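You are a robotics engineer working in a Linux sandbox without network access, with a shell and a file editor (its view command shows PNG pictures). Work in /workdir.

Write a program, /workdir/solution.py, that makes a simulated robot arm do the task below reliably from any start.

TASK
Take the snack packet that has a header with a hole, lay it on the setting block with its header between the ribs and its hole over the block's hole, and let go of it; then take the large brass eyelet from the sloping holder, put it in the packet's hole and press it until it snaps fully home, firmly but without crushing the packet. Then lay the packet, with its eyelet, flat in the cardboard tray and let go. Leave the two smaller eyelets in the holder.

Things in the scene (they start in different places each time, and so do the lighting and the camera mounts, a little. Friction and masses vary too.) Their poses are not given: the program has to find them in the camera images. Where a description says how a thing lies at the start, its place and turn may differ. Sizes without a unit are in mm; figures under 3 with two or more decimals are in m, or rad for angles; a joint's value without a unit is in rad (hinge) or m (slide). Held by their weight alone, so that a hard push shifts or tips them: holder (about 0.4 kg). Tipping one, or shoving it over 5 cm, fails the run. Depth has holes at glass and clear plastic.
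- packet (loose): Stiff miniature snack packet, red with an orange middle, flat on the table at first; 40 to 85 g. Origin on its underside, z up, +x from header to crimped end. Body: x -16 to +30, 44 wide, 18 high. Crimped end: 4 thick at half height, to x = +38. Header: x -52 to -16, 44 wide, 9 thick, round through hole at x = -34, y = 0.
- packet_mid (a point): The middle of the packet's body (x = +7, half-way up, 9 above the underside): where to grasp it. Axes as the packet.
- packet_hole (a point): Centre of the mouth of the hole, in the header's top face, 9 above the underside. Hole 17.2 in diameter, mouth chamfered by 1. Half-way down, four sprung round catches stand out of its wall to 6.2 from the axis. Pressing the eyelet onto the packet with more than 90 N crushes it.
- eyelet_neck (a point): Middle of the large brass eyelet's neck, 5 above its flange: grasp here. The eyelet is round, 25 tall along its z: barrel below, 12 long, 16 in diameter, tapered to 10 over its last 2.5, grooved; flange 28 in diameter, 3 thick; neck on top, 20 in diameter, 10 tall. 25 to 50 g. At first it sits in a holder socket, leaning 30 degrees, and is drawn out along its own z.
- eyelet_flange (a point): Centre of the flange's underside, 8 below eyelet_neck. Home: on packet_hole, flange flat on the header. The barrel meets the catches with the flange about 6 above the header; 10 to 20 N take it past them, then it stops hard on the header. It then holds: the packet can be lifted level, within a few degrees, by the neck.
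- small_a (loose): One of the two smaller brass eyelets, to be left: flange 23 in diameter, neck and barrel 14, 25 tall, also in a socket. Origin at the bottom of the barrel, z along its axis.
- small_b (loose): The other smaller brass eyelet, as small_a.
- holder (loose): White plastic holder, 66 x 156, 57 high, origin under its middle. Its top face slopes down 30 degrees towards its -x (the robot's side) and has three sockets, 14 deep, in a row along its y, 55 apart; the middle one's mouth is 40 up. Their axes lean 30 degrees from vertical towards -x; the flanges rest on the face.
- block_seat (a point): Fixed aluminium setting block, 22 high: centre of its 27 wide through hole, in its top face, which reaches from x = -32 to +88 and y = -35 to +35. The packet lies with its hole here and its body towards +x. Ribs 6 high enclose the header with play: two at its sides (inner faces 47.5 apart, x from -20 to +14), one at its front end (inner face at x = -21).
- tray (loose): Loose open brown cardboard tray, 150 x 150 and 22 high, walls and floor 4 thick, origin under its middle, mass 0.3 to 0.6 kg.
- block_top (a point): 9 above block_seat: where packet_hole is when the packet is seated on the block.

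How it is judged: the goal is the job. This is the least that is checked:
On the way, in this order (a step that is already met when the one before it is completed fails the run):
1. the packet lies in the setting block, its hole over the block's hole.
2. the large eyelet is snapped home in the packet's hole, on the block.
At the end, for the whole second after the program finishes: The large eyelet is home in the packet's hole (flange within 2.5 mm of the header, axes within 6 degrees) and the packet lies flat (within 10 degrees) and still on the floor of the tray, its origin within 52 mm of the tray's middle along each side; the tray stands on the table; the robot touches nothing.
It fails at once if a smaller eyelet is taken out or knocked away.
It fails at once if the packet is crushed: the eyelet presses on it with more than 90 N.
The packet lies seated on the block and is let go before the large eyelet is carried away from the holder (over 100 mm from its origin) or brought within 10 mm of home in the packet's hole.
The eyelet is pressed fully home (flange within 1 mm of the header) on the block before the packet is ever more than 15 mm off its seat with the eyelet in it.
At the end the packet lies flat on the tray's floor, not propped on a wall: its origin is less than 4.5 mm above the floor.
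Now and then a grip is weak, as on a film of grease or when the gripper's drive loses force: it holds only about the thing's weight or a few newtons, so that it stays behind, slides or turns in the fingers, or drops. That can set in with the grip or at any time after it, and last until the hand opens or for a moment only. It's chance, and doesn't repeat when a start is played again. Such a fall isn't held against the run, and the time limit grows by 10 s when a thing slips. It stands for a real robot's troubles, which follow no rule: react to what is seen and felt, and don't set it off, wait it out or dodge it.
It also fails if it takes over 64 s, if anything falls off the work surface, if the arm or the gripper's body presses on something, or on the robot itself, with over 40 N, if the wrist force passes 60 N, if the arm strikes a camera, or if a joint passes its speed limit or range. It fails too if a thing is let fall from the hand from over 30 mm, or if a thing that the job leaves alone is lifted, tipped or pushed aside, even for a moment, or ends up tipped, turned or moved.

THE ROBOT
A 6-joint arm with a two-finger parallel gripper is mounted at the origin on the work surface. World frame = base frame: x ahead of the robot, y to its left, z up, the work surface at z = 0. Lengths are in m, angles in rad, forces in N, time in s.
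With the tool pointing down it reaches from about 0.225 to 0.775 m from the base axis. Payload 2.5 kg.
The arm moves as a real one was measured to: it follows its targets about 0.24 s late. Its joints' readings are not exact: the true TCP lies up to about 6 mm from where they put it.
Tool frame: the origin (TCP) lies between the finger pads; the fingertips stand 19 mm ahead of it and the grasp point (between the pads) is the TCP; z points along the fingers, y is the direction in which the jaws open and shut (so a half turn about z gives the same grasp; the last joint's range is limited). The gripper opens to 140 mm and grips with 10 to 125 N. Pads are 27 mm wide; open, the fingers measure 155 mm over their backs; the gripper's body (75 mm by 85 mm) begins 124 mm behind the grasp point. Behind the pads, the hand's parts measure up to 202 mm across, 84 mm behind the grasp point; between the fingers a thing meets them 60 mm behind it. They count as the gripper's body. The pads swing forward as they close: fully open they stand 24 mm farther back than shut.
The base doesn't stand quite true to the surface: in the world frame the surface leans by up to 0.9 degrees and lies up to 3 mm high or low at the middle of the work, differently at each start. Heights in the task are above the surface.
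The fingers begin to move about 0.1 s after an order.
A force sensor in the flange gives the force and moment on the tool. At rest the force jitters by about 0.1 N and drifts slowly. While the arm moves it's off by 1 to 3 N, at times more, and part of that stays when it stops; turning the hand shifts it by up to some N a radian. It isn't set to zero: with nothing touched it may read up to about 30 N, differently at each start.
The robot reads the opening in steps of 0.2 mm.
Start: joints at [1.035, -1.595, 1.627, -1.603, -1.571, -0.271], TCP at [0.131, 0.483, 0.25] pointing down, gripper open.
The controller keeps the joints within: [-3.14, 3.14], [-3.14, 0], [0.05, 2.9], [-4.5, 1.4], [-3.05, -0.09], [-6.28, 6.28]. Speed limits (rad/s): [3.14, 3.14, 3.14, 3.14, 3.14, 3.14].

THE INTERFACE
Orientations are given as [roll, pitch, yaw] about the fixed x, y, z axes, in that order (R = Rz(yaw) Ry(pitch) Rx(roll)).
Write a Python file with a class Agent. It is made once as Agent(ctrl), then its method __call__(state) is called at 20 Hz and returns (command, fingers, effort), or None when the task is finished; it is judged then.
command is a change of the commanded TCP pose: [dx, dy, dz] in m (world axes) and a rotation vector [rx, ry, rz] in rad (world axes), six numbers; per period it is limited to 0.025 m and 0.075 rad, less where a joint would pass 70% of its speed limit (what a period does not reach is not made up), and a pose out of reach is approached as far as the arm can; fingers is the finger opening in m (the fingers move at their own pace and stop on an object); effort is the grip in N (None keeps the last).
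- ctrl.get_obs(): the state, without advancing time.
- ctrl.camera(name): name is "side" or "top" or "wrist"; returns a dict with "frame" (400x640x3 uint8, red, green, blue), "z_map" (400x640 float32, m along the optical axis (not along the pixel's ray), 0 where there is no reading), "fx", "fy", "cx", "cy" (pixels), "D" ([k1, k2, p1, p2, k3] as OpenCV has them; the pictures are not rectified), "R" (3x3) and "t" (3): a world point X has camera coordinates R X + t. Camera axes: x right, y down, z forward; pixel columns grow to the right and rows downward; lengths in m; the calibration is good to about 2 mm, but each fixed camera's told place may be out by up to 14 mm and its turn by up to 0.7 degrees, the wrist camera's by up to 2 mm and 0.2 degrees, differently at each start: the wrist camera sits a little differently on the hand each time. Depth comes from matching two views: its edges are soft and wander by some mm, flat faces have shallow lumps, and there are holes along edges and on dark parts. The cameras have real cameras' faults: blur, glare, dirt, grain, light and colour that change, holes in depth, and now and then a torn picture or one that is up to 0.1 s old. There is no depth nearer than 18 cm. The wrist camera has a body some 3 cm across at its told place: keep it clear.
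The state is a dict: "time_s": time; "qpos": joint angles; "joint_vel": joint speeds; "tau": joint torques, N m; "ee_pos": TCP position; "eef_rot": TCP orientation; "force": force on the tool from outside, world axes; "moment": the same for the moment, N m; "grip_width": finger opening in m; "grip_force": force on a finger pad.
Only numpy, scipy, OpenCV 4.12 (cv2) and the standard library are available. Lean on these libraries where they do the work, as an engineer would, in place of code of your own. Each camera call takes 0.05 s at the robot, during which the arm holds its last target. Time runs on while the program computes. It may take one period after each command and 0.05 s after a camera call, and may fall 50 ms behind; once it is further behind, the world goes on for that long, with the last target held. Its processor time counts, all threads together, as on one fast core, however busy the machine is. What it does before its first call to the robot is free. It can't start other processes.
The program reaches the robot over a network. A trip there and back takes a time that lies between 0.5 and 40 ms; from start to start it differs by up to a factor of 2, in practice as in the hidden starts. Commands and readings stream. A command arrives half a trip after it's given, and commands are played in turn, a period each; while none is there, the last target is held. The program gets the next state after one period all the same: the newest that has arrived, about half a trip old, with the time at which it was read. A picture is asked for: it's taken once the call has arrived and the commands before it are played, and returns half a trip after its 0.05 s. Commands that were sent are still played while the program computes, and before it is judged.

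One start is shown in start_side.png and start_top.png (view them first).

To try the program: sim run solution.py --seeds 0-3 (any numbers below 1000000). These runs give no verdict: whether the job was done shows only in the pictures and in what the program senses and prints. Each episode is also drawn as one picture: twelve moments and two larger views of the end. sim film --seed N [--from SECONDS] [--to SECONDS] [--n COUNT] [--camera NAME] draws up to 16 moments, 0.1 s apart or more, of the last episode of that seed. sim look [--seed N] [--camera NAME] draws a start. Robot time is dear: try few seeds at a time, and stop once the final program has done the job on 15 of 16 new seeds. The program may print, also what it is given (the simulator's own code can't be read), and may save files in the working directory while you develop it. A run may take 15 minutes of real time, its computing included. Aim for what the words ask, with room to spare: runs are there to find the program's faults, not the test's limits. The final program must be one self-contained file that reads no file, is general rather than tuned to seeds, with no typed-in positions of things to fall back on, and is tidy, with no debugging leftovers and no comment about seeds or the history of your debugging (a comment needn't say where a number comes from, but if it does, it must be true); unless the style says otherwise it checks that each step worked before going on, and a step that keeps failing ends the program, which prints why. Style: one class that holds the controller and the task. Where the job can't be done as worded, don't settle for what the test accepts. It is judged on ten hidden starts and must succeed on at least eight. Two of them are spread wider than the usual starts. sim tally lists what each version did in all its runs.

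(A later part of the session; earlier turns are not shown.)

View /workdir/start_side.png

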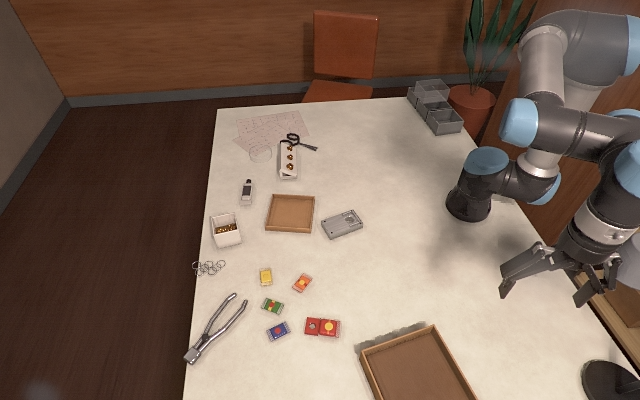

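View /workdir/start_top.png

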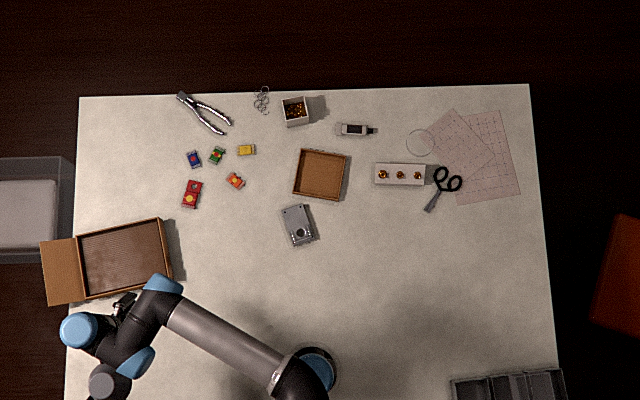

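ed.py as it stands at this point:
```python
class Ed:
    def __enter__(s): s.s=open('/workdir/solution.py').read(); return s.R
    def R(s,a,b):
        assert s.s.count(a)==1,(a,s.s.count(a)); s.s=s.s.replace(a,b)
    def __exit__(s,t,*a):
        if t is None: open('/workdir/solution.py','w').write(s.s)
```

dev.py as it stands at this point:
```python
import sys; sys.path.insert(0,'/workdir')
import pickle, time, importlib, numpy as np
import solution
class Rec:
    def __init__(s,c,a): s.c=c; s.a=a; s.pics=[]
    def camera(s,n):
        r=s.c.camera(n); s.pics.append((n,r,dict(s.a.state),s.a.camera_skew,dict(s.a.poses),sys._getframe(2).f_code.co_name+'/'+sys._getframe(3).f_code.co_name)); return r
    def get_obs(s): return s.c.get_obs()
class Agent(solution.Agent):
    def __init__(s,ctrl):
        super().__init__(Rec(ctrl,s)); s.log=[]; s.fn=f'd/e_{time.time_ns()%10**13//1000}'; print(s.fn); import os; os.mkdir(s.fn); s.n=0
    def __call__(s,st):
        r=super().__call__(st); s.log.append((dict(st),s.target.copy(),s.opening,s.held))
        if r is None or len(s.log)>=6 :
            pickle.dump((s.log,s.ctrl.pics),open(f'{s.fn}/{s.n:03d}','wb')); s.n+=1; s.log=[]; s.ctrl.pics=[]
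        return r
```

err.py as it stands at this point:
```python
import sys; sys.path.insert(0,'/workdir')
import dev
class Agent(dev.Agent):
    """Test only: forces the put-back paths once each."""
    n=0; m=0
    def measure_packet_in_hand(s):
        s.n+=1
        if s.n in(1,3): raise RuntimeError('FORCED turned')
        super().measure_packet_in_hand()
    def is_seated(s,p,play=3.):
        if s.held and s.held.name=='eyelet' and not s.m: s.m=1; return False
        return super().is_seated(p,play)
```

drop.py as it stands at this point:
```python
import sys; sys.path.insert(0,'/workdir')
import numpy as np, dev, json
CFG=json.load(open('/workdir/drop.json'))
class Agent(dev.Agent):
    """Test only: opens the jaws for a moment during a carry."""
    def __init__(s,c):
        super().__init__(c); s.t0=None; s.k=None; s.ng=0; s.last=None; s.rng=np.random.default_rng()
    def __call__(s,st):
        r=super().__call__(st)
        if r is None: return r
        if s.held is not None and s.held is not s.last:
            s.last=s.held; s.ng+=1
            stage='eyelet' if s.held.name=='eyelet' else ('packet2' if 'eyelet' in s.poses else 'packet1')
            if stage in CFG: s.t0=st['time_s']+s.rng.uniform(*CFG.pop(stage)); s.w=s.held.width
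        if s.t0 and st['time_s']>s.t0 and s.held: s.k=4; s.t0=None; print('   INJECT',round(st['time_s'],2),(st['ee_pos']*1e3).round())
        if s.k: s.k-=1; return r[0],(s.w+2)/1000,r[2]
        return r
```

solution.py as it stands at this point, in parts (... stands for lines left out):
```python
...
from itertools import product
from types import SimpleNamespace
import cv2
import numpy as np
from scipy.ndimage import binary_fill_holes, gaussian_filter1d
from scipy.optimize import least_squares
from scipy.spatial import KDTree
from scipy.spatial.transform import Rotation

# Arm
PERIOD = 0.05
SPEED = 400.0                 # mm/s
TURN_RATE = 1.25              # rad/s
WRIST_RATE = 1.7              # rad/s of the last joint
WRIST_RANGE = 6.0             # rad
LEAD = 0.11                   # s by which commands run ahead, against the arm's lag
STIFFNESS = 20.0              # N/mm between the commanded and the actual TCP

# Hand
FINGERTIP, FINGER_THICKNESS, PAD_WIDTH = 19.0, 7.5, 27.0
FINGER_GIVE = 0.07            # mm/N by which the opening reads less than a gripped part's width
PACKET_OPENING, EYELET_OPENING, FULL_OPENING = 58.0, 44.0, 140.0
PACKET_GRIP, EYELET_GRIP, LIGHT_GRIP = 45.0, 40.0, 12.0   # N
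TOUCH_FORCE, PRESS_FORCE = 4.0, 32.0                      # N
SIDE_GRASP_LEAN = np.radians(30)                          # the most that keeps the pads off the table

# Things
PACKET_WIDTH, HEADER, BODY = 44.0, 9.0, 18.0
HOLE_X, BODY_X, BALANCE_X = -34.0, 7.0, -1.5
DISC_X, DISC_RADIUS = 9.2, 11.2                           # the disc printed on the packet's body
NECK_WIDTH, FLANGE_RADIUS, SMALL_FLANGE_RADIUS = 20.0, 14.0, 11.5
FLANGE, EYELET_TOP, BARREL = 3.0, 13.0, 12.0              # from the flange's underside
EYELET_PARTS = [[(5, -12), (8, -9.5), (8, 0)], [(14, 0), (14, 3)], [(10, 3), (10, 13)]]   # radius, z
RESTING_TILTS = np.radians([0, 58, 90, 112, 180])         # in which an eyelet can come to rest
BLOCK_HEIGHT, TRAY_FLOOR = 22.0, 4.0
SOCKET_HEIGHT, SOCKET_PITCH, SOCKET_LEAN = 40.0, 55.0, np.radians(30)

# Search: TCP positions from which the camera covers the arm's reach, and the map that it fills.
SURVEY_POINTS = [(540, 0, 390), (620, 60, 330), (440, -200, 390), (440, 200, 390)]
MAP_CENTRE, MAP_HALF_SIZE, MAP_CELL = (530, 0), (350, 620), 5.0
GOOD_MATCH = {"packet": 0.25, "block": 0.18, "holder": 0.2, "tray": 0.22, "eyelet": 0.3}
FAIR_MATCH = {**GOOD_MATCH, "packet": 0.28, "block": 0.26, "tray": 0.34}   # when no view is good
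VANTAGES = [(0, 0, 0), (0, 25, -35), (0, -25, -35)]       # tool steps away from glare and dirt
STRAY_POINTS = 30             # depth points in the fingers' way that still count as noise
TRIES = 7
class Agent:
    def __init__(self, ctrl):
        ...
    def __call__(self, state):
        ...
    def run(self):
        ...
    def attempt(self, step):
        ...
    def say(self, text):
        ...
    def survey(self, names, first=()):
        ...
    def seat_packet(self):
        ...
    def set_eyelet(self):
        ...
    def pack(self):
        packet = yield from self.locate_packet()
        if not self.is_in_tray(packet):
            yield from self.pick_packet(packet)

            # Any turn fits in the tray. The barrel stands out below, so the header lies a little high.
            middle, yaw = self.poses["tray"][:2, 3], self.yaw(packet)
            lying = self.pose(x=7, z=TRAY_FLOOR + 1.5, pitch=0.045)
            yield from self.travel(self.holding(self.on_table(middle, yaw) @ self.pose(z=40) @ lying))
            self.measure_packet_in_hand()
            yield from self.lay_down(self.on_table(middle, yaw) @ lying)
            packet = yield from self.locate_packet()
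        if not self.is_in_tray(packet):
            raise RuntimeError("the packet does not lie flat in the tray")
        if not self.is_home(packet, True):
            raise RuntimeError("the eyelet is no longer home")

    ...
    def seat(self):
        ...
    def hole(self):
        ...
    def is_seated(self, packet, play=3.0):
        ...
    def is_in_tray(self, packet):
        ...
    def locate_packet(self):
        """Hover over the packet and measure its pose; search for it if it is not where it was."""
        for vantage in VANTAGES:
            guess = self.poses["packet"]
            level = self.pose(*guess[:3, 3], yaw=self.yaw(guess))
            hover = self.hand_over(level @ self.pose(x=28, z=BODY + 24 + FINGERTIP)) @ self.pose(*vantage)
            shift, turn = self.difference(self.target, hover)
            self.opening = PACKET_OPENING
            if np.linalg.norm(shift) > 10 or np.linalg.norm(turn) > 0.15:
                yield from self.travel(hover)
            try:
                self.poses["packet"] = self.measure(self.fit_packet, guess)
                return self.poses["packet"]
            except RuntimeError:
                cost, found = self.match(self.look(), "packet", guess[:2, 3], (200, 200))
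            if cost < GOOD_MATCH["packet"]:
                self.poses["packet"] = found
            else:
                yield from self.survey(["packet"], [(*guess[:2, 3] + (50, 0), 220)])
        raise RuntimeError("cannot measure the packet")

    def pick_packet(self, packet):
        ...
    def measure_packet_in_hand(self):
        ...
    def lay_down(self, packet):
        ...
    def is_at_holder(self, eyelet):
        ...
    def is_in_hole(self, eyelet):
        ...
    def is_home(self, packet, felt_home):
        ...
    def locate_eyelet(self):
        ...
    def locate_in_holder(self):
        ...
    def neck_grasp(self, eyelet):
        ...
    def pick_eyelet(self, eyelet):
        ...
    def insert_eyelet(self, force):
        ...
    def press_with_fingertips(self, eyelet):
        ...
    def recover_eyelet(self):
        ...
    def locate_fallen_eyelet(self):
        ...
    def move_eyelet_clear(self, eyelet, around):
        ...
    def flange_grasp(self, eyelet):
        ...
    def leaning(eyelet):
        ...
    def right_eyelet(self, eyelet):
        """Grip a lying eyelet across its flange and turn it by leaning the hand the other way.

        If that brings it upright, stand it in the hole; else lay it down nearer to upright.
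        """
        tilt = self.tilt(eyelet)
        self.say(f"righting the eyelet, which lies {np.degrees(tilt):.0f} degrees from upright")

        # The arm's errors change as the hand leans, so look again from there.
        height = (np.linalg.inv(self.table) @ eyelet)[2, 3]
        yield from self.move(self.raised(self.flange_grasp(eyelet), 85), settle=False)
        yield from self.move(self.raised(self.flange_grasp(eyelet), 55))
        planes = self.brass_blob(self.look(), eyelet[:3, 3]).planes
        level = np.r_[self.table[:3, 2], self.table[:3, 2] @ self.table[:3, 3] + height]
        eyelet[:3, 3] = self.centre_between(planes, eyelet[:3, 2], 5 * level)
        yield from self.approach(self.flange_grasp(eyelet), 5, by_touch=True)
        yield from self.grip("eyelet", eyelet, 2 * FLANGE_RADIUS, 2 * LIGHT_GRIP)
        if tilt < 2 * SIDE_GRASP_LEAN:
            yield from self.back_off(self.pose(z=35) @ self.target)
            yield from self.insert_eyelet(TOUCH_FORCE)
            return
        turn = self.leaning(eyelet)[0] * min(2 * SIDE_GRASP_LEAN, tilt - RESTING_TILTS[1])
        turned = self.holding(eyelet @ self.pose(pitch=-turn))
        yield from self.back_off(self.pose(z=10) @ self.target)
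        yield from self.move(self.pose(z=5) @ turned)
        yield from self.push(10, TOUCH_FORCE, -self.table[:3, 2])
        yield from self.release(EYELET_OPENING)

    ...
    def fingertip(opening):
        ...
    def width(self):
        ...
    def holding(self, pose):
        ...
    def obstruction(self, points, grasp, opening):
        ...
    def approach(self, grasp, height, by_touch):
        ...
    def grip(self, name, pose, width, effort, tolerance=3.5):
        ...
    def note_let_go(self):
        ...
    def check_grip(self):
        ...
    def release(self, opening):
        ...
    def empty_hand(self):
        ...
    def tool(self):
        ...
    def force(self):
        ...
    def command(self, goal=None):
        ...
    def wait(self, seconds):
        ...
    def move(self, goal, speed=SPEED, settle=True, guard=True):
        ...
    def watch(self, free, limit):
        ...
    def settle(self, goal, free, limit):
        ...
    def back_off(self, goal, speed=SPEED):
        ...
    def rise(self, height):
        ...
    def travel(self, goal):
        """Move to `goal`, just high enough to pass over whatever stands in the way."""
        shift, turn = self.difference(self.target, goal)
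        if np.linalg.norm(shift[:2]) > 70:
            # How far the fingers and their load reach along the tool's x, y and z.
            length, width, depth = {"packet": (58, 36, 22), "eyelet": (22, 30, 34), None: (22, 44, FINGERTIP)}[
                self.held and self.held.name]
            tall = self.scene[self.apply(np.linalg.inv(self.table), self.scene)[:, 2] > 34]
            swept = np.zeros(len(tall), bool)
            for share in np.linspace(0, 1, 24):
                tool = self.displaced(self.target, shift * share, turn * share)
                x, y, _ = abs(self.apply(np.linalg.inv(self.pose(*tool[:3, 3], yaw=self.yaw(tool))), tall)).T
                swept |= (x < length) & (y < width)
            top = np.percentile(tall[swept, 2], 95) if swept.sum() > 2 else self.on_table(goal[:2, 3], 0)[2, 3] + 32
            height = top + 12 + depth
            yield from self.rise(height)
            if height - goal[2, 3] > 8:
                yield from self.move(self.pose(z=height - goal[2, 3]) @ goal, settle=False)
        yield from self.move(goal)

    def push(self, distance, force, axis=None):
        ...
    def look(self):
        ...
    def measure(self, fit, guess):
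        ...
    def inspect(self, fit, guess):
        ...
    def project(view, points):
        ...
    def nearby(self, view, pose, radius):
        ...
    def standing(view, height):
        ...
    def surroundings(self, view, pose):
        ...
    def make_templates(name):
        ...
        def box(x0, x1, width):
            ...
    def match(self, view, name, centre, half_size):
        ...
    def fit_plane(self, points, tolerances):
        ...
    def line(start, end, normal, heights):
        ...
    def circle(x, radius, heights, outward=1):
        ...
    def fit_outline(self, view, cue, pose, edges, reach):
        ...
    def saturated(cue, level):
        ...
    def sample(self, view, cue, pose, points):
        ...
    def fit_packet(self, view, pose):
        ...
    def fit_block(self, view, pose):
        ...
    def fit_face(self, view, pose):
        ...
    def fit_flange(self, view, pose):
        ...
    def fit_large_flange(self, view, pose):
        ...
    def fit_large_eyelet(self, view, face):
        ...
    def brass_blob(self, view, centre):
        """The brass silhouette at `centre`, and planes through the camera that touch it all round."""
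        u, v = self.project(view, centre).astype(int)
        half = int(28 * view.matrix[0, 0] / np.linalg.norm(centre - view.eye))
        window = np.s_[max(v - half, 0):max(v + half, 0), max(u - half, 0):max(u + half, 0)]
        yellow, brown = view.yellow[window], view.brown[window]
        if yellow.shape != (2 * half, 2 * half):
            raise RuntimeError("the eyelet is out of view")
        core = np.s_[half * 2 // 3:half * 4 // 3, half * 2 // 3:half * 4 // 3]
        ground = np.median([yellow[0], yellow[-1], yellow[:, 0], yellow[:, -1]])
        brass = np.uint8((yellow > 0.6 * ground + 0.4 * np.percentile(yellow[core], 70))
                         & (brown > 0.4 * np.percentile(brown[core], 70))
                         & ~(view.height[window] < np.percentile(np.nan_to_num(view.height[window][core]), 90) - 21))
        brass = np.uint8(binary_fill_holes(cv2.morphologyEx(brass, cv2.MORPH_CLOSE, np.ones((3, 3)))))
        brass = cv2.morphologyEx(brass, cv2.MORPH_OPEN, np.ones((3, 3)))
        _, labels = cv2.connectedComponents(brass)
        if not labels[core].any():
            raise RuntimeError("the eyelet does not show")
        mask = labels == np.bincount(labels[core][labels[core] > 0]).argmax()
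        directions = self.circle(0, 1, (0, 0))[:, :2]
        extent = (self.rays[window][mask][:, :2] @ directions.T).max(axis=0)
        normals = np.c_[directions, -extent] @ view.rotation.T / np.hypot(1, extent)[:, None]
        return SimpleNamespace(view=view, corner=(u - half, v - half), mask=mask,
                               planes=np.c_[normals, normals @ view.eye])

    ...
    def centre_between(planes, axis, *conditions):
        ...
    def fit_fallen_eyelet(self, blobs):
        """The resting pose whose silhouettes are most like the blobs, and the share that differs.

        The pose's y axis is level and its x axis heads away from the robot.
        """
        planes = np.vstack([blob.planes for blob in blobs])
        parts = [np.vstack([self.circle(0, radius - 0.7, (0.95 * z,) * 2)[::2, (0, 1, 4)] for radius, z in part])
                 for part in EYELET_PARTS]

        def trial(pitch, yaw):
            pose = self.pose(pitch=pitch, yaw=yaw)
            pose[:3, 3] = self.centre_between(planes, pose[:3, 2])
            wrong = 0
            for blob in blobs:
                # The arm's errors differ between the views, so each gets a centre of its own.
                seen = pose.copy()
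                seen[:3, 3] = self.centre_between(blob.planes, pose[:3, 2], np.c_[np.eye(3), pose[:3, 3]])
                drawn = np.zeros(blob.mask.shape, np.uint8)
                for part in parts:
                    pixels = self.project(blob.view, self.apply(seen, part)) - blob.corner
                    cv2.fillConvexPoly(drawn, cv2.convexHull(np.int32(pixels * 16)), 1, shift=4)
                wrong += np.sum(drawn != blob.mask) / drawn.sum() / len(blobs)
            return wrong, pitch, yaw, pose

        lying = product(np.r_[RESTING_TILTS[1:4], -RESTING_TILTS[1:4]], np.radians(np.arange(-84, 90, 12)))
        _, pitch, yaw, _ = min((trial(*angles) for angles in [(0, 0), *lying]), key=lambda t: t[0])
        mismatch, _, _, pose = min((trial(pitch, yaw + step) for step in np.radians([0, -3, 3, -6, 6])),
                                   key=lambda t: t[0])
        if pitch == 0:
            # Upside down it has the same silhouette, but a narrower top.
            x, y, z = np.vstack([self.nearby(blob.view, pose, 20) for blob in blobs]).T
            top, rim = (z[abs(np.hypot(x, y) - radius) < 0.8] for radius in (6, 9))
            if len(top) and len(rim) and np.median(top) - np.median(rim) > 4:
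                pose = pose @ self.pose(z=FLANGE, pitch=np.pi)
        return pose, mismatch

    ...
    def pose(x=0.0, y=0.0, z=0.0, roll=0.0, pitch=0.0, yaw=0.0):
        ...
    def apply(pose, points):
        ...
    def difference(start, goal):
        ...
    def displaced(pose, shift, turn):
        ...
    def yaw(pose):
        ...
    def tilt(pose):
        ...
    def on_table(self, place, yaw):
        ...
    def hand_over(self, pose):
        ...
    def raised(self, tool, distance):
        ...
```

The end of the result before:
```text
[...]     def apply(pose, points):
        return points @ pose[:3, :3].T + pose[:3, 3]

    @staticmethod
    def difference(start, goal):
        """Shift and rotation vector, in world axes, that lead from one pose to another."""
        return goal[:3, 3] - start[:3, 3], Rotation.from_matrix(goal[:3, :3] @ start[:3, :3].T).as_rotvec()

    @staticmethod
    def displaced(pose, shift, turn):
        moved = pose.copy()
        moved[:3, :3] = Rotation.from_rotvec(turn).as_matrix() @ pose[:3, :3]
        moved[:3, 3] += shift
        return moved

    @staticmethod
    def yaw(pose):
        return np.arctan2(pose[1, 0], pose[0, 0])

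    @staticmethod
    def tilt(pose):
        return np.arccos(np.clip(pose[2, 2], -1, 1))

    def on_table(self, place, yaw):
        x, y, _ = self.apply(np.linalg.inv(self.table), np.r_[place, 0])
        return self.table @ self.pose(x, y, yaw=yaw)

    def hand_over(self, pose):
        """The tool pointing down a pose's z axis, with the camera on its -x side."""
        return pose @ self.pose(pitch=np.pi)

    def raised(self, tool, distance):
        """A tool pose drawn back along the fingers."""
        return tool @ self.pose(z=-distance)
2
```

```bash
cd /workdir; python3 - <<'E'
from ed import *
with Ed() as R:
    R("LEAD = 0.11 ","REACH = 755.0                 # from the base axis, pointing down, with some room to spare\nLEAD = 0.11 ")
    R("""            shift, turn = self.difference(self.target, hover)
""","""            hover[:2, 3] *= min(1, REACH / np.linalg.norm(hover[:2, 3]))
            shift, turn = self.difference(self.target, hover)
""")
    R("""            lying = self.pose(x=7,""","""            distance = np.linalg.norm(middle)
            middle = middle * (1 - np.clip(distance + 10 - REACH, 0, 15) / distance)
            lying = self.pose(x=7,""")
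    R("""        brass = np.uint8((yellow > 0.6""","""        raised = ~(height < np.percentile(np.nan_to_num(height[core]), 90) - 21)
        brass = np.uint8((yellow > 0.6""")
    R("""(brown[core], 70))
                         & ~(view.height[window] < np.percentile(np.nan_to_num(view.height[window][core]), 90) - 21))""","""(brown[core], 70)) & raised)""")
    R("yellow, brown = view.yellow[window], view.brown[window]","yellow, brown, height = view.yellow[window], view.brown[window], view.height[window]")
    R("RESTING_TILTS = np.radians([0, 58, 90, 112, 180])         # in which an eyelet can come to rest","LYING_TILTS = np.radians([58, 90, 112])                   # on flange and barrel, flange, flange and neck")
    R("np.r_[RESTING_TILTS[1:4], -RESTING_TILTS[1:4]]","np.r_[LYING_TILTS, -LYING_TILTS]")
    R("RESTING_TILTS[1]","LYING_TILTS[0]")
    R("""            length, width, depth = {"packet": (58, 36, 22), "eyelet": (22, 30, 34), None: (22, 44, FINGERTIP)}[
                self.held and self.held.name]
""","""            length, width, depth = HAND_EXTENT[self.held.name if self.held else "empty"]
""")
    R("            # How far the fingers and their load reach along the tool's x, y and z.\n","")
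    R("\n# Things\n","""# How far the fingers and their load reach along the tool's x, y and z.
HAND_EXTENT = {"empty": (22, 44, FINGERTIP), "packet": (58, 36, 22), "eyelet": (22, 30, 34)}

# Things
""")
    R("""            top = np.percentile(tall[swept, 2], 95) if swept.sum() > 2 else self.on_table(goal[:2, 3], 0)[2, 3] + 32
""","""            top = self.on_table(goal[:2, 3], 0)[2, 3] + 32
            if swept.sum() > 2:
                top = np.percentile(tall[swept, 2], 95)
""")
    R("# the most that keeps the pads off the table","# of the hand, for a lying eyelet")
E
sed -n 298,800p solution.py | head -c 29000
```

```bash
cd /workdir; cat > err.py <<'E'
import sys; sys.path.insert(0,'/workdir')
import dev
class Agent(dev.Agent):
    """Test only: forces the packet's put-back in both carries."""
    calls=0
    def measure_packet_in_hand(s):
        s.calls+=1
        if s.calls in(1,3): raise RuntimeError('FORCED turned')
        super().measure_packet_in_hand()
E
sim run err.py --seeds 19 | grep -v drawn; echo '{"eyelet":[0.9,3.0]}' > drop.json; sim run drop.py --seeds 20-23 | grep -v drawn
```

```text
            yield from self.grip("eyelet", eyelet, NECK_WIDTH, EYELET_GRIP)
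        except RuntimeError:
            if self.width() > NECK_WIDTH + 4:
                self.neck_clearance += 1.5
            raise
        yield from self.back_off(self.raised(grasp, 36), speed=100)

    def insert_eyelet(self, force):
        """Push the held eyelet into the hole with `force` and let go; True if it felt home."""
        # Held back from the hole, the hand leaves the header in view.
        yield from self.travel(self.holding(self.hole()) @ self.pose(x=-22, z=-42))
        self.poses["packet"] = yield from self.inspect(self.fit_packet, self.poses["packet"])
        if not self.is_seated(self.poses["packet"], play=5):
            raise RuntimeError("the packet has left its seat")
        hole = self.pose(*self.hole()[:3, 3])
        hole[:3, :3] = self.on_table(hole[:2, 3], self.yaw(self.poses["block"]))[:3, :3]
        yield from self.move(self.holding(hole @ self.pose(z=BARREL + 12)), settle=False)
        yield from self.move(self.holding(hole @ self.pose(z=BARREL + 1)), speed=80)
        met = yield from self.push(BARREL + 10, force, -hole[:3, 2])
        gap = (np.linalg.inv(hole) @ self.tool() @ self.held.in_hand)[2, 3]
        if gap > BARREL - 1:
            raise RuntimeError("the barrel does not enter the hole")
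        yield from self.release(EYELET_OPENING)
        return met and gap < 2.5

    def press_with_fingertips(self, eyelet):
        """Press an eyelet that stands loose in the hole, with the jaws shut."""
        top = self.on_table(eyelet[:2, 3], self.yaw(self.poses["block"]))
        top = self.hand_over(top @ self.pose(z=BLOCK_HEIGHT + HEADER + EYELET_TOP + FINGERTIP))
        self.opening, self.effort = 0.0, LIGHT_GRIP
        yield from self.move(self.raised(top, 24), settle=False)
        yield from self.move(self.raised(top, 10), speed=60)
        met = yield from self.push(17, PRESS_FORCE)
        gap = -(np.linalg.inv(top) @ self.tool())[2, 3]
        yield from self.back_off(self.raised(self.target, 15))
        return met and gap < 2.5

    # ------------------------------------------------------------------ fallen eyelet

    def recover_eyelet(self):
        """Handle a fallen eyelet until it stands in the hole or can be taken by its neck."""
        for _ in range(6):
            eyelet, sure, around = yield from self.locate_fallen_eyelet()
            upright = self.tilt(eyelet) < 0.2
            if self.is_in_hole(eyelet):
                return eyelet
            grasp = self.neck_grasp(eyelet) if upright else self.flange_grasp(eyelet)
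            if not sure or self.obstruction(around, grasp, EYELET_OPENING + 4):
                yield from self.move_eyelet_clear(eyelet, around)
            elif upright:
                return eyelet
            else:
                yield from self.right_eyelet(eyelet)
        raise RuntimeError("cannot stand the eyelet up")

    def locate_fallen_eyelet(self):
        """Search round where it left the hand, then view it from two sides.

        Returns its pose, whether that explains the pictures well, and the points around it.
        """
        place = self.poses["eyelet"][:2, 3]
        self.opening = EYELET_OPENING
        yield from self.travel(self.hand_over(self.pose(*place + (50, -70), 115)))
        view = self.look()
        cost, self.poses["eyelet"] = self.match(view, "eyelet", place, (200, 300))
        if cost > GOOD_MATCH["eyelet"]:
            self.poses["eyelet"] = self.pose(*place)
            yield from self.survey(["eyelet"], [(*place + (50, 0), 260)])
        rough = self.poses["eyelet"]
        views = [view] if np.linalg.norm(rough[:2, 3] - place) < 25 and cost <= GOOD_MATCH["eyelet"] else []
        self.opening = EYELET_OPENING
        for offset in [(50, -70), (20, 80)][len(views):]:
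            yield from self.move(self.hand_over(self.pose(*rough[:2, 3] + offset, 115)))
            views.append(self.look())
        eyelet, mismatch = self.fit_fallen_eyelet([self.brass_blob(view, rough[:3, 3]) for view in views])
        sure = mismatch < 0.13
        if not sure:
            eyelet[2, 3] = rough[2, 3]
        self.poses["eyelet"] = eyelet
        around = np.vstack([self.surroundings(view, eyelet) for view in views])
        return eyelet, sure, around[np.linalg.norm((around - eyelet[:3, 3])[:, :2], axis=1) > 20]

    def move_eyelet_clear(self, eyelet, around):
        """Grip it from above, however it lies, and lay it on the nearest open piece of table."""
        self.say("moving the eyelet into the open")
        level = self.pose(*eyelet[:3, 3])
        grasps = [self.hand_over(level @ self.pose(yaw=turn) @ self.pose(x=x, z=FINGERTIP - depth))
                  for depth in (6, 2) for x in (0, -5, 5, -9, 9)
                  for turn in sorted(np.radians(np.arange(-90, 90, 10)), key=abs)]
        grasp = min(grasps, key=lambda grasp: self.obstruction(around, grasp, 40))
        spots = np.mgrid[340:601:10, -300:301:10].reshape(2, -1).T
        spots = spots[KDTree(self.scene[:, :2]).query(spots)[0] > 70]
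        spot = spots[np.linalg.norm(spots - eyelet[:2, 3], axis=1).argmin()]
        self.opening = 40.0
        yield from self.move(self.raised(grasp, 50), settle=False)
        yield from self.approach(grasp, 18 if self.obstruction(around, grasp, 40) else 4, by_touch=True)
        yield from self.grip("eyelet", level, 25, 2 * LIGHT_GRIP, tolerance=9)
        yield from self.back_off(self.raised(self.target, 15))
        down = self.on_table(spot, 0) @ self.pose(z=FLANGE_RADIUS + 3)
        yield from self.travel(self.holding(down))
        yield from self.push(10, TOUCH_FORCE)
        yield from self.release(EYELET_OPENING)

    def flange_grasp(self, eyelet):
        """Across the flange of a lying eyelet, the hand leaning towards the neck."""
        lean, yaw = self.leaning(eyelet)
        middle = self.apply(eyelet, np.array([0, 0, FLANGE / 2]))
        leaning = self.pose(*middle, pitch=lean * SIDE_GRASP_LEAN, yaw=yaw)
        return self.hand_over(leaning @ self.pose(x=lean, z=FINGERTIP - 4))

    @staticmethod
    def leaning(eyelet):
        """Sign of the pitch, and the yaw, of a pose from `fit_fallen_eyelet`."""
        return (1 if eyelet[2, 0] < 0.01 else -1), np.arctan2(-eyelet[0, 1], eyelet[1, 1])

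    def right_eyelet(self, eyelet):
        """Grip a lying eyelet across its flange and turn it by leaning the hand the other way.

        If that brings it upright, stand it in the hole; else lay it down nearer to upright.
        """
        tilt = self.tilt(eyelet)
        self.say(f"righting the eyelet, which lies {np.degrees(tilt):.0f} degrees from upright")

        # The arm's errors change as the hand leans, so look again from there.
        height = (np.linalg.inv(self.table) @ eyelet)[2, 3]
        yield from self.move(self.raised(self.flange_grasp(eyelet), 85), settle=False)
        yield from self.move(self.raised(self.flange_grasp(eyelet), 55))
        planes = self.brass_blob(self.look(), eyelet[:3, 3]).planes
        level = np.r_[self.table[:3, 2], self.table[:3, 2] @ self.table[:3, 3] + height]
        eyelet[:3, 3] = self.centre_between(planes, eyelet[:3, 2], 5 * level)
        yield from self.approach(self.flange_grasp(eyelet), 5, by_touch=True)
        yield from self.grip("eyelet", eyelet, 2 * FLANGE_RADIUS, 2 * LIGHT_GRIP)
        if tilt < 2 * SIDE_GRASP_LEAN:
            yield from self.back_off(self.pose(z=35) @ self.target)
            yield from self.insert_eyelet(TOUCH_FORCE)
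            return
        turn = self.leaning(eyelet)[0] * min(2 * SIDE_GRASP_LEAN, tilt - LYING_TILTS[0])
        turned = self.holding(eyelet @ self.pose(pitch=-turn))
        yield from self.back_off(self.pose(z=10) @ self.target)
        yield from self.move(self.pose(z=5) @ turned)
        yield from self.push(10, TOUCH_FORCE, -self.table[:3, 2])
        yield from self.release(EYELET_OPENING)

    # ------------------------------------------------------------------ hand

    @staticmethod
    def fingertip(opening):
        """How far the fingertips stand ahead of the TCP; they swing back as the jaws open."""
        return FINGERTIP - 24 * (opening / FULL_OPENING) ** 2.4

    def width(self):
        return self.state["grip_width"] * 1000 + FINGER_GIVE * self.state["grip_force"]

    def holding(self, pose):
        """The TCP pose that puts the held thing at `pose`."""
        return pose @ np.linalg.inv(self.held.in_hand)

    def obstruction(self, points, grasp, opening):
        """How many of the points the hand would sweep through on its way in, beyond stray ones."""
        x, y, z = self.apply(np.linalg.inv(grasp), points).T
        fingers = (z < self.fingertip(opening) + 0.5) & (abs(x) < PAD_WIDTH / 2 + 1) & (
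            abs(y) < opening / 2 + FINGER_THICKNESS + 1)
        knuckles = (z < -40) & (abs(x) < 30) & (abs(y) < opening / 2 + 45)
        return max(np.sum(fingers | knuckles) - STRAY_POINTS, 0)

    def approach(self, grasp, height, by_touch):
        """Line up `height` short of the grasp and go in, `by_touch` if something may be in the way."""
        yield from self.move(self.raised(grasp, height), settle=by_touch)
        if by_touch:
            if (yield from self.push(height - 1, TOUCH_FORCE)):
                yield self.command(self.raised(self.target, 1.2))     # room for the tips to swing forward
        else:
            yield from self.move(grasp, speed=100)

    def grip(self, name, pose, width, effort, tolerance=3.5):
        """Close on the thing that lies at `pose` and check the grip."""
        self.opening, self.effort = 0.0, effort
        yield from self.wait(0.2)
        for _ in range(20):
            before = self.width()
            yield self.command()
            if abs(self.width() - before) < 0.3:
                break
        if abs(self.width() - width) > tolerance:
            raise RuntimeError(f"the fingers closed to {self.width():.1f} mm, not {width:.0f}")
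        if self.state["grip_force"] < effort / 3:
            raise RuntimeError("the grip is weak")
        self.held = SimpleNamespace(name=name, width=width, picked_at=self.target,
                                    in_hand=np.linalg.inv(self.target) @ pose)

    def note_let_go(self):
        if self.held:
            self.poses[self.held.name] = self.tool() @ self.held.in_hand
            self.held = None

    def check_grip(self):
        if self.held and self.width() < self.held.width - 10:
            name = self.held.name
            self.note_let_go()
            raise RuntimeError(f"the {name} slipped out of the fingers")

    def release(self, opening):
        self.note_let_go()
        self.opening = opening
        for _ in range(20):
            yield self.command()
            if self.width() > opening - 3:
                break
        yield from self.back_off(self.raised(self.target, 24))

    def empty_hand(self):
        """After a failed step, put back whatever is still held and get clear."""
        opening = self.width() + 14 if self.opening == 0 else self.opening
        if self.held:
            place = self.held.picked_at
            try:
                yield from self.back_off(self.pose(z=25) @ self.target)
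                yield from self.travel(self.raised(place, 45))
                self.effort = LIGHT_GRIP      # lets a thing that has shifted slide back as it lands
                yield from self.move(self.raised(place, 15), speed=40, guard=False)
                yield from self.push(15, 3 * TOUCH_FORCE)
            except RuntimeError as error:
                self.say(f"putting back: {error}")
        yield from self.release(opening)

    # ------------------------------------------------------------------ arm

    def tool(self):
        tool = np.eye(4)
        tool[:3, :3] = Rotation.from_euler("xyz", self.state["eef_rot"]).as_matrix()
        tool[:3, 3] = np.multiply(self.state["ee_pos"], 1000)
        return tool

    def force(self):
        return np.array(self.state["force"])

    def command(self, goal=None):
        """One period's command towards `goal`, within the interface's limits."""
        shift, turn = np.zeros(3), np.zeros(3)
        if goal is not None:
            shift, turn = self.difference(self.target, goal)
            share = 1 / max(1, np.linalg.norm(shift) / 24.5, np.linalg.norm(turn) / 0.074)
            shift, turn = shift * share, turn * share
            self.target = self.displaced(self.target, shift, turn)
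        return np.r_[shift / 1000, turn], self.opening / 1000, self.effort

    def wait(self, seconds):
        for _ in range(round(seconds / PERIOD)):
            yield self.command()

    def move(self, goal, speed=SPEED, settle=True, guard=True):
        """Move in a straight line. With `guard`, stop and raise on meeting something."""
        start = self.target
        shift, turn = self.difference(start, goal)
        swing = np.arctan2(goal[1, 3], goal[0, 3]) - np.arctan2(start[1, 3], start[0, 3])
        if abs(turn[2]) > 0.5 and abs(self.state["qpos"][5] + swing - turn[2]) > WRIST_RANGE:
            turn *= 1 - 2 * np.pi / np.linalg.norm(turn)
        seconds = max(np.linalg.norm(shift) / speed, np.linalg.norm(turn) / TURN_RATE,
                      abs(swing - turn[2]) / WRIST_RATE, PERIOD)
        ramp = np.hanning(8 if seconds < 0.3 else 11)[1:-1]
        rate = np.convolve(np.ones(int(np.ceil(seconds / PERIOD))), ramp)
        rate = np.r_[rate / rate.sum(), 0]

        # The force reading wanders when the hand turns or moves far.
        free = self.force()
        limit = 12 + 6 * np.linalg.norm(turn) + 0.01 * np.linalg.norm(shift) if guard else np.inf
        for share in np.cumsum(rate) + LEAD / PERIOD * rate:
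            yield self.command(self.displaced(start, shift * share, turn * share))
            yield from self.watch(free, limit)
        if settle:
            yield from self.settle(goal, free, limit)

    def watch(self, free, limit):
        """Raise if the held thing is gone, or if the force has moved by `limit` from `free`."""
        self.check_grip()
        if np.linalg.norm(self.force() - free) > limit:
            yield self.command(self.raised(self.tool(), 1))
            raise RuntimeError("met something on the way")

    def settle(self, goal, free, limit):
        """Wait until the arm is at `goal`, making up once for what the controller left out."""
        still, made_up = 0, False
        for _ in range(50):
            shift, turn = map(np.linalg.norm, self.difference(self.tool(), goal))
            still = still + 1 if np.abs(self.state["joint_vel"]).max() < 0.005 else 0
            if (shift < 0.4 and turn < 0.002) or (still > 2 and shift < 1.5 and turn < 0.006):
                return
            if still > 4:
                if made_up or np.linalg.norm(self.force() - free) > limit / 2 or np.isinf(limit):
                    break
                self.target, still, made_up = self.tool(), -6, True
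            yield self.command(goal)
            yield from self.watch(free, limit)
        raise RuntimeError("the arm does not reach its goal")

    def back_off(self, goal, speed=SPEED):
        """Move away from a contact, whose fading force is no cause for alarm."""
        start = self.tool()
        yield from self.move(goal, speed, settle=False, guard=False)
        for _ in range(6):
            if np.linalg.norm(self.difference(start, self.tool())[0]) > 3:
                break
            yield self.command()

    def rise(self, height):
        """Go straight up unless the TCP is about `height` high already."""
        lack = height - self.target[2, 3]
        if lack > 6:
            yield from self.back_off(self.pose(z=lack) @ self.target)

    def travel(self, goal):
        """Move to `goal`, just high enough to pass over whatever stands in the way."""
        shift, turn = self.difference(self.target, goal)
        if np.linalg.norm(shift[:2]) > 70:
            length, width, depth = HAND_EXTENT[self.held.name if self.held else "empty"]
            tall = self.scene[self.apply(np.linalg.inv(self.table), self.scene)[:, 2] > 34]
            swept = np.zeros(len(tall), bool)
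            for share in np.linspace(0, 1, 24):
                tool = self.displaced(self.target, shift * share, turn * share)
                x, y, _ = abs(self.apply(np.linalg.inv(self.pose(*tool[:3, 3], yaw=self.yaw(tool))), tall)).T
                swept |= (x < length) & (y < width)
            top = self.on_table(goal[:2, 3], 0)[2, 3] + 32
            if swept.sum() > 2:
                top = np.percentile(tall[swept, 2], 95)
            height = top + 12 + depth
            yield from self.rise(height)
            if height - goal[2, 3] > 8:
                yield from self.move(self.pose(z=height - goal[2, 3]) @ goal, settle=False)
        yield from self.move(goal)

    def push(self, distance, force, axis=None):
        """Advance along `axis` or the fingers until meeting `force`; False if `distance` runs out.

        The target is kept on a leash ahead of the actual TCP, which bounds the force however late
        the arm follows. Sideways the hand is held on its line like a soft spring.
        """
        axis = self.target[:3, 2] if axis is None else axis
        start, free = self.tool()[:3, 3], self.force()
        leash, advance = max(force / STIFFNESS, 1.5), 0.0
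        for _ in range(160):
            load, moved = self.force() - free, self.tool()[:3, 3] - start
            resistance, ahead = -load @ axis, (self.target - self.tool())[:3, 3] @ axis
            before, advance = advance, moved @ axis
            if resistance > force or advance > distance:
                yield self.command(self.pose(*(-0.2 * axis)) @ self.tool())
                return resistance > force
            if resistance > 0.4 * force and advance - before < 0.06:
                leash += 0.1
            side = load + resistance * axis
            give = 0.012 * side * max(0, 1 - 2 / max(np.linalg.norm(side), 1e-6))
            back = 0.1 * (advance * axis - moved)
            yield self.command(self.pose(*(axis * min(leash - ahead, 0.6) + give + back)) @ self.target)
            self.check_grip()
        return False

    # ------------------------------------------------------------------ pictures

    def look(self):
        """Take a wrist picture as world points and colour cues, and note the surface in it."""
        shot = self.ctrl.camera("wrist")
        matrix = np.array([[shot["fx"], 0, shot["cx"]], [0, shot["fy"], shot["cy"]], [0, 0, 1]])
        lens = np.array(shot["D"], float)
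        if self.rays is None:
            size = shot["z_map"].shape
            pixels = np.dstack(np.indices(size)[::-1]).astype(np.float32).reshape(-1, 1, 2)
            rays = cv2.undistortPoints(pixels, matrix, lens).reshape(*size, 2)
            self.rays = np.dstack([rays, np.ones(size, np.float32)])
        rotation = np.array(shot["R"]).T
        eye = -rotation @ shot["t"] * 1000 - self.camera_skew * self.tool()[:3, 1]
        depth = np.where(shot["z_map"] > 0, shot["z_map"] * 1000, np.float32("nan"))
        points = cv2.transform(self.rays * depth[..., None], np.c_[rotation, eye])

        # The bare table sets the white balance and the plane that heights are measured from.
        some, colours = points[::8, ::8].reshape(-1, 3), shot["frame"][::8, ::8].reshape(-1, 3)
        low = abs(some[:, 2]) < 18
        if low.sum() < 200:
            raise RuntimeError("the table is not in view")
        white = np.median(colours[low], axis=0) + 1
        bare = low & (np.ptp(colours / white, axis=1) < 0.15)
        self.table = self.fit_plane(some[bare], (8, 4, 2))
        red, green, blue = cv2.split(cv2.transform(shot["frame"].astype(np.float32), np.diag(1 / white)))
        light = red + green + blue + 0.06
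        return SimpleNamespace(
            matrix=matrix, lens=lens, rotation=rotation, eye=eye, points=points,
            table=self.table, tool=self.tool(),
            height=cv2.transform(points, np.linalg.inv(self.table)[2:3]),
            red=(red - green - abs(green - blue)) / light,
            yellow=(np.minimum(red, 1.5 * green) - blue) / light,
            brown=np.minimum(red - green, green - blue) / light)

    def measure(self, fit, guess):
        """Fit a pose in new pictures until two agree, which a torn or stale one will not."""
        poses = []
        for _ in range(4):
            pose = fit(self.look(), guess)
            if pose is None:
                continue
            for other in poses:
                shift, turn = self.difference(pose, other)
                if np.linalg.norm(shift) < 1.2 and np.linalg.norm(turn) < 0.04:
                    return self.displaced(pose, shift / 2, turn / 2)
            poses.append(pose)
        raise RuntimeError(f"{fit.__name__} gives no steady result")

    def inspect(self, fit, guess):
        """Measure from where the hand is or, failing that, from a little higher and aside."""
        here = self.target
        for vantage in VANTAGES[1:]:
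            try:
                return self.measure(fit, guess)
            except RuntimeError:
                yield from self.move(here @ self.pose(*vantage))
        return self.measure(fit, guess)

    @staticmethod
    def project(view, points):
        """Pixel positions of world points."""
        local = (points.reshape(-1, 3) - view.eye) @ view.rotation
        pixels, _ = cv2.projectPoints(local, np.zeros(3), np.zeros(3), view.matrix, view.lens)
        return pixels.reshape(*points.shape[:-1], 2).astype(np.float32)

    def nearby(self, view, pose, radius):
        """The seen points within about `radius` of a pose, in its frame."""
        u, v = self.project(view, pose[:3, 3])
        half = radius * view.matrix[0, 0] / np.linalg.norm(pose[:3, 3] - view.eye) * 1.2
        top, bottom, left, right = np.clip([v - half, v + half, u - half, u + half], 0, 1e4).astype(int)
        points = view.points[top:bottom, left:right].reshape(-1, 3)
        return self.apply(np.linalg.inv(pose), points[np.isfinite(points[:, 0])])

    @staticmethod
    def standing(view, height):
        """The seen points more than `height` above the table, without the hand and its blur."""
        depth = cv2.transform(view.points, np.linalg.inv(view.tool)[2:3])
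        hand = cv2.dilate(np.uint8(depth < FINGERTIP + 6), np.ones((11, 11))) > 0
        return view.points[(view.height > height) & (view.height < 150) & ~hand]

    def surroundings(self, view, pose):
        points = self.standing(view, 3)
        return points[np.linalg.norm(points - pose[:3, 3], axis=1) < 100]

    # ------------------------------------------------------------------ rough search

    @staticmethod
    def make_templates(name):
        """What a thing looks like on the map, at each turn, as kernels for a masked squared error."""
        radius = {"packet": 14, "block": 22, "holder": 20, "tray": 24, "eyelet": 6}[name]
        half = int(radius * MAP_CELL)
        x, y = np.mgrid[-half:half + 1, -half:half + 1]

        def box(x0, x1, width):
            return (x > x0) & (x < x1) & (abs(y) < width / 2)

        if name == "packet":
            outline = box(-54, 39, PACKET_WIDTH + 4)
            shape = outline & (np.hypot(x - HOLE_X, y) > 8) & (np.hypot(x - 7, y) > 10)
        elif name == "block":
            outline = box(-32, 88, 70)
            shape = BLOCK_HEIGHT * (outline & (np.hypot(x, y) > 13.5))
        elif name == "holder":
            outline = box(-29, 29, 156)
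            shape = outline * (SOCKET_HEIGHT + x * np.tan(SOCKET_LEAN))
        elif name == "tray":
            outline = shape = box(-75, 75, 150)
        else:
            outline = shape = np.hypot(x, y) < FLANGE_RADIUS - 1
        shape = cv2.GaussianBlur(shape.astype(np.float32), (0, 0), 2.5)
        region = cv2.dilate(outline.astype(np.float32), np.ones((21, 21)))
        templates = []
        for degrees in range(0, {"tray": 90, "eyelet": 1}.get(name, 360), 12):
            warp = cv2.getRotationMatrix2D((half, half), degrees, 1) / MAP_CELL
            value, weight = (cv2.warpAffine(a, warp, (2 * radius + 1,) * 2) for a in (shape, region))
            kernel = np.dstack([weight, -2 * weight * value, 0.6 * weight * value ** 2])
            templates.append((np.radians(degrees), kernel / (weight * value ** 2).sum()))
        return templates

    def match(self, view, name, centre, half_size):
        """Rough pose of a thing in a part of the table, from a map seen from above, and its cost."""
        seen = (view.height > -20) & (view.height < 100)
        if name == "packet":
            cue = np.clip((view.red - 0.02) / 0.06, 0, 1)
        elif name == "eyelet":
            x, y, _ = cv2.split(abs(cv2.transform(view.points, np.linalg.inv(self.poses["holder"])[:3])))
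            size = int(36 * view.matrix[0, 0] / view.eye[2])
            height = cv2.morphologyEx(np.nan_to_num(view.height), cv2.MORPH_CLOSE, np.ones((7, 7)))
            knob = cv2.morphologyEx(height, cv2.MORPH_TOPHAT, np.ones((size, size))) > 8
            cue = self.saturated(knob & (view.brown > 0.05) & ((x > 25) | (y > 75)), 1)
        elif name == "tray":
            cue = np.clip(view.brown / 0.05, 0, 1) * (view.height < 30)
        else:
            cue = np.clip(view.height, 0, 30 if name == "block" else 65)
        if name == "holder":
            # Depth smears across its tall edges, and the cardboard things are not to be taken for it.
            step = cv2.morphologyEx(np.nan_to_num(view.height), cv2.MORPH_GRADIENT, np.ones((3, 3)))
            seen &= (step < 9) & (view.brown < 0.04)
        size = (np.multiply(half_size, 2) / MAP_CELL).astype(int)
        corner = np.subtract(centre, half_size)
        cells = np.round((view.points[seen][:, :2] - corner) / MAP_CELL).astype(int)
        inside = ((cells >= 0) & (cells < size)).all(axis=1)
        index = np.ravel_multi_index(cells[inside].T, size)
        count = np.bincount(index, minlength=size.prod()).reshape(size)
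        mean = np.bincount(index, cue[seen][inside], size.prod()).reshape(size) / np.maximum(count, 1)
        layers = np.dstack([mean ** 2, mean, count > 0]).astype(np.float32)
```

```text
seed 19: ran (54.08 s, 0.47 s of it while the program computed)
  peaks (forces smoothed over 0.04 s; joint_speed as a share of its limit): {'wrist_N': 35.01, 'joint_speed': 0.58}
  printed:
    d/e_3600805417
      8.8 s  seat_packet: FORCED turned
     23.9 s  the packet is seated on the block
     35.4 s  the eyelet is home
     38.9 s  pack: FORCED turned
     52.4 s  done: the packet lies flat in the tray with its eyelet home
1 run
seed 20: ran (39.9 s, 0.45 s of it while the program computed)
  peaks (forces smoothed over 0.04 s; joint_speed as a share of its limit): {'wrist_N': 34.76, 'joint_speed': 0.58}
  printed:
    d/e_3703734472
     14.5 s  the packet is seated on the block
       INJECT 21.48 [451. -79. 101.]
     21.9 s  set_eyelet: the eyelet slipped out of the fingers
     31.7 s  the eyelet is home
     38.2 s  done: the packet lies flat in the tray with its eyelet home
seed 21: ran (64.68 s, 0.47 s of it while the program computed)
  peaks (forces smoothed over 0.04 s; joint_speed as a share of its limit): {'wrist_N': 36.3, 'joint_speed': 0.58}
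  printed:
    d/e_3703997189
     11.3 s  the packet is seated on the block
       INJECT 16.3 [ 435. -301.  101.]
     16.7 s  set_eyelet: the eyelet slipped out of the fingers
     20.1 s  righting the eyelet, which lies 180 degrees from upright
     29.7 s  righting the eyelet, which lies 112 degrees from upright
     40.0 s  righting the eyelet, which lies 58 degrees from upright
     56.6 s  the eyelet is home
     63.0 s  done: the packet lies flat in the tray with its eyelet home
seed 22: stopped at 64.00 s: out of time (64.0 s, 0.45 s of it while the program computed)
  peaks (forces smoothed over 0.04 s; joint_speed as a share of its limit): {'wrist_N': 42.46, 'joint_speed': 0.58}
  printed:
    d/e_3703887732
     13.6 s  the packet is seated on the block
       INJECT 19.93 [480.  22.  98.]
     20.5 s  set_eyelet: the eyelet slipped out of the fingers
     25.4 s  righting the eyelet, which lies 180 degrees from upright
     39.2 s  set_eyelet: the eyelet is not home
     46.1 s  set_eyelet: the eyelet is not home
     53.3 s  set_eyelet: the eyelet is not home
     60.5 s  set_eyelet: the eyelet is not home
seed 23: stopped at 64.00 s: out of time (64.0 s, 0.49 s of it while the program computed)
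  peaks (forces smoothed over 0.04 s; joint_speed as a share of its limit): {'wrist_N': 34.15, 'joint_speed': 0.6}
  printed:
    d/e_3703885199
     14.5 s  the packet is seated on the block
       INJECT 19.83 [ 392. -293.  101.]
     20.2 s  set_eyelet: the eyelet slipped out of the fingers
     23.1 s  righting the eyelet, which lies 180 degrees from upright
     32.6 s  righting the eyelet, which lies 112 degrees from upright
     43.1 s  righting the eyelet, which lies 58 degrees from upright
     61.4 s  the eyelet is home
4 run
```

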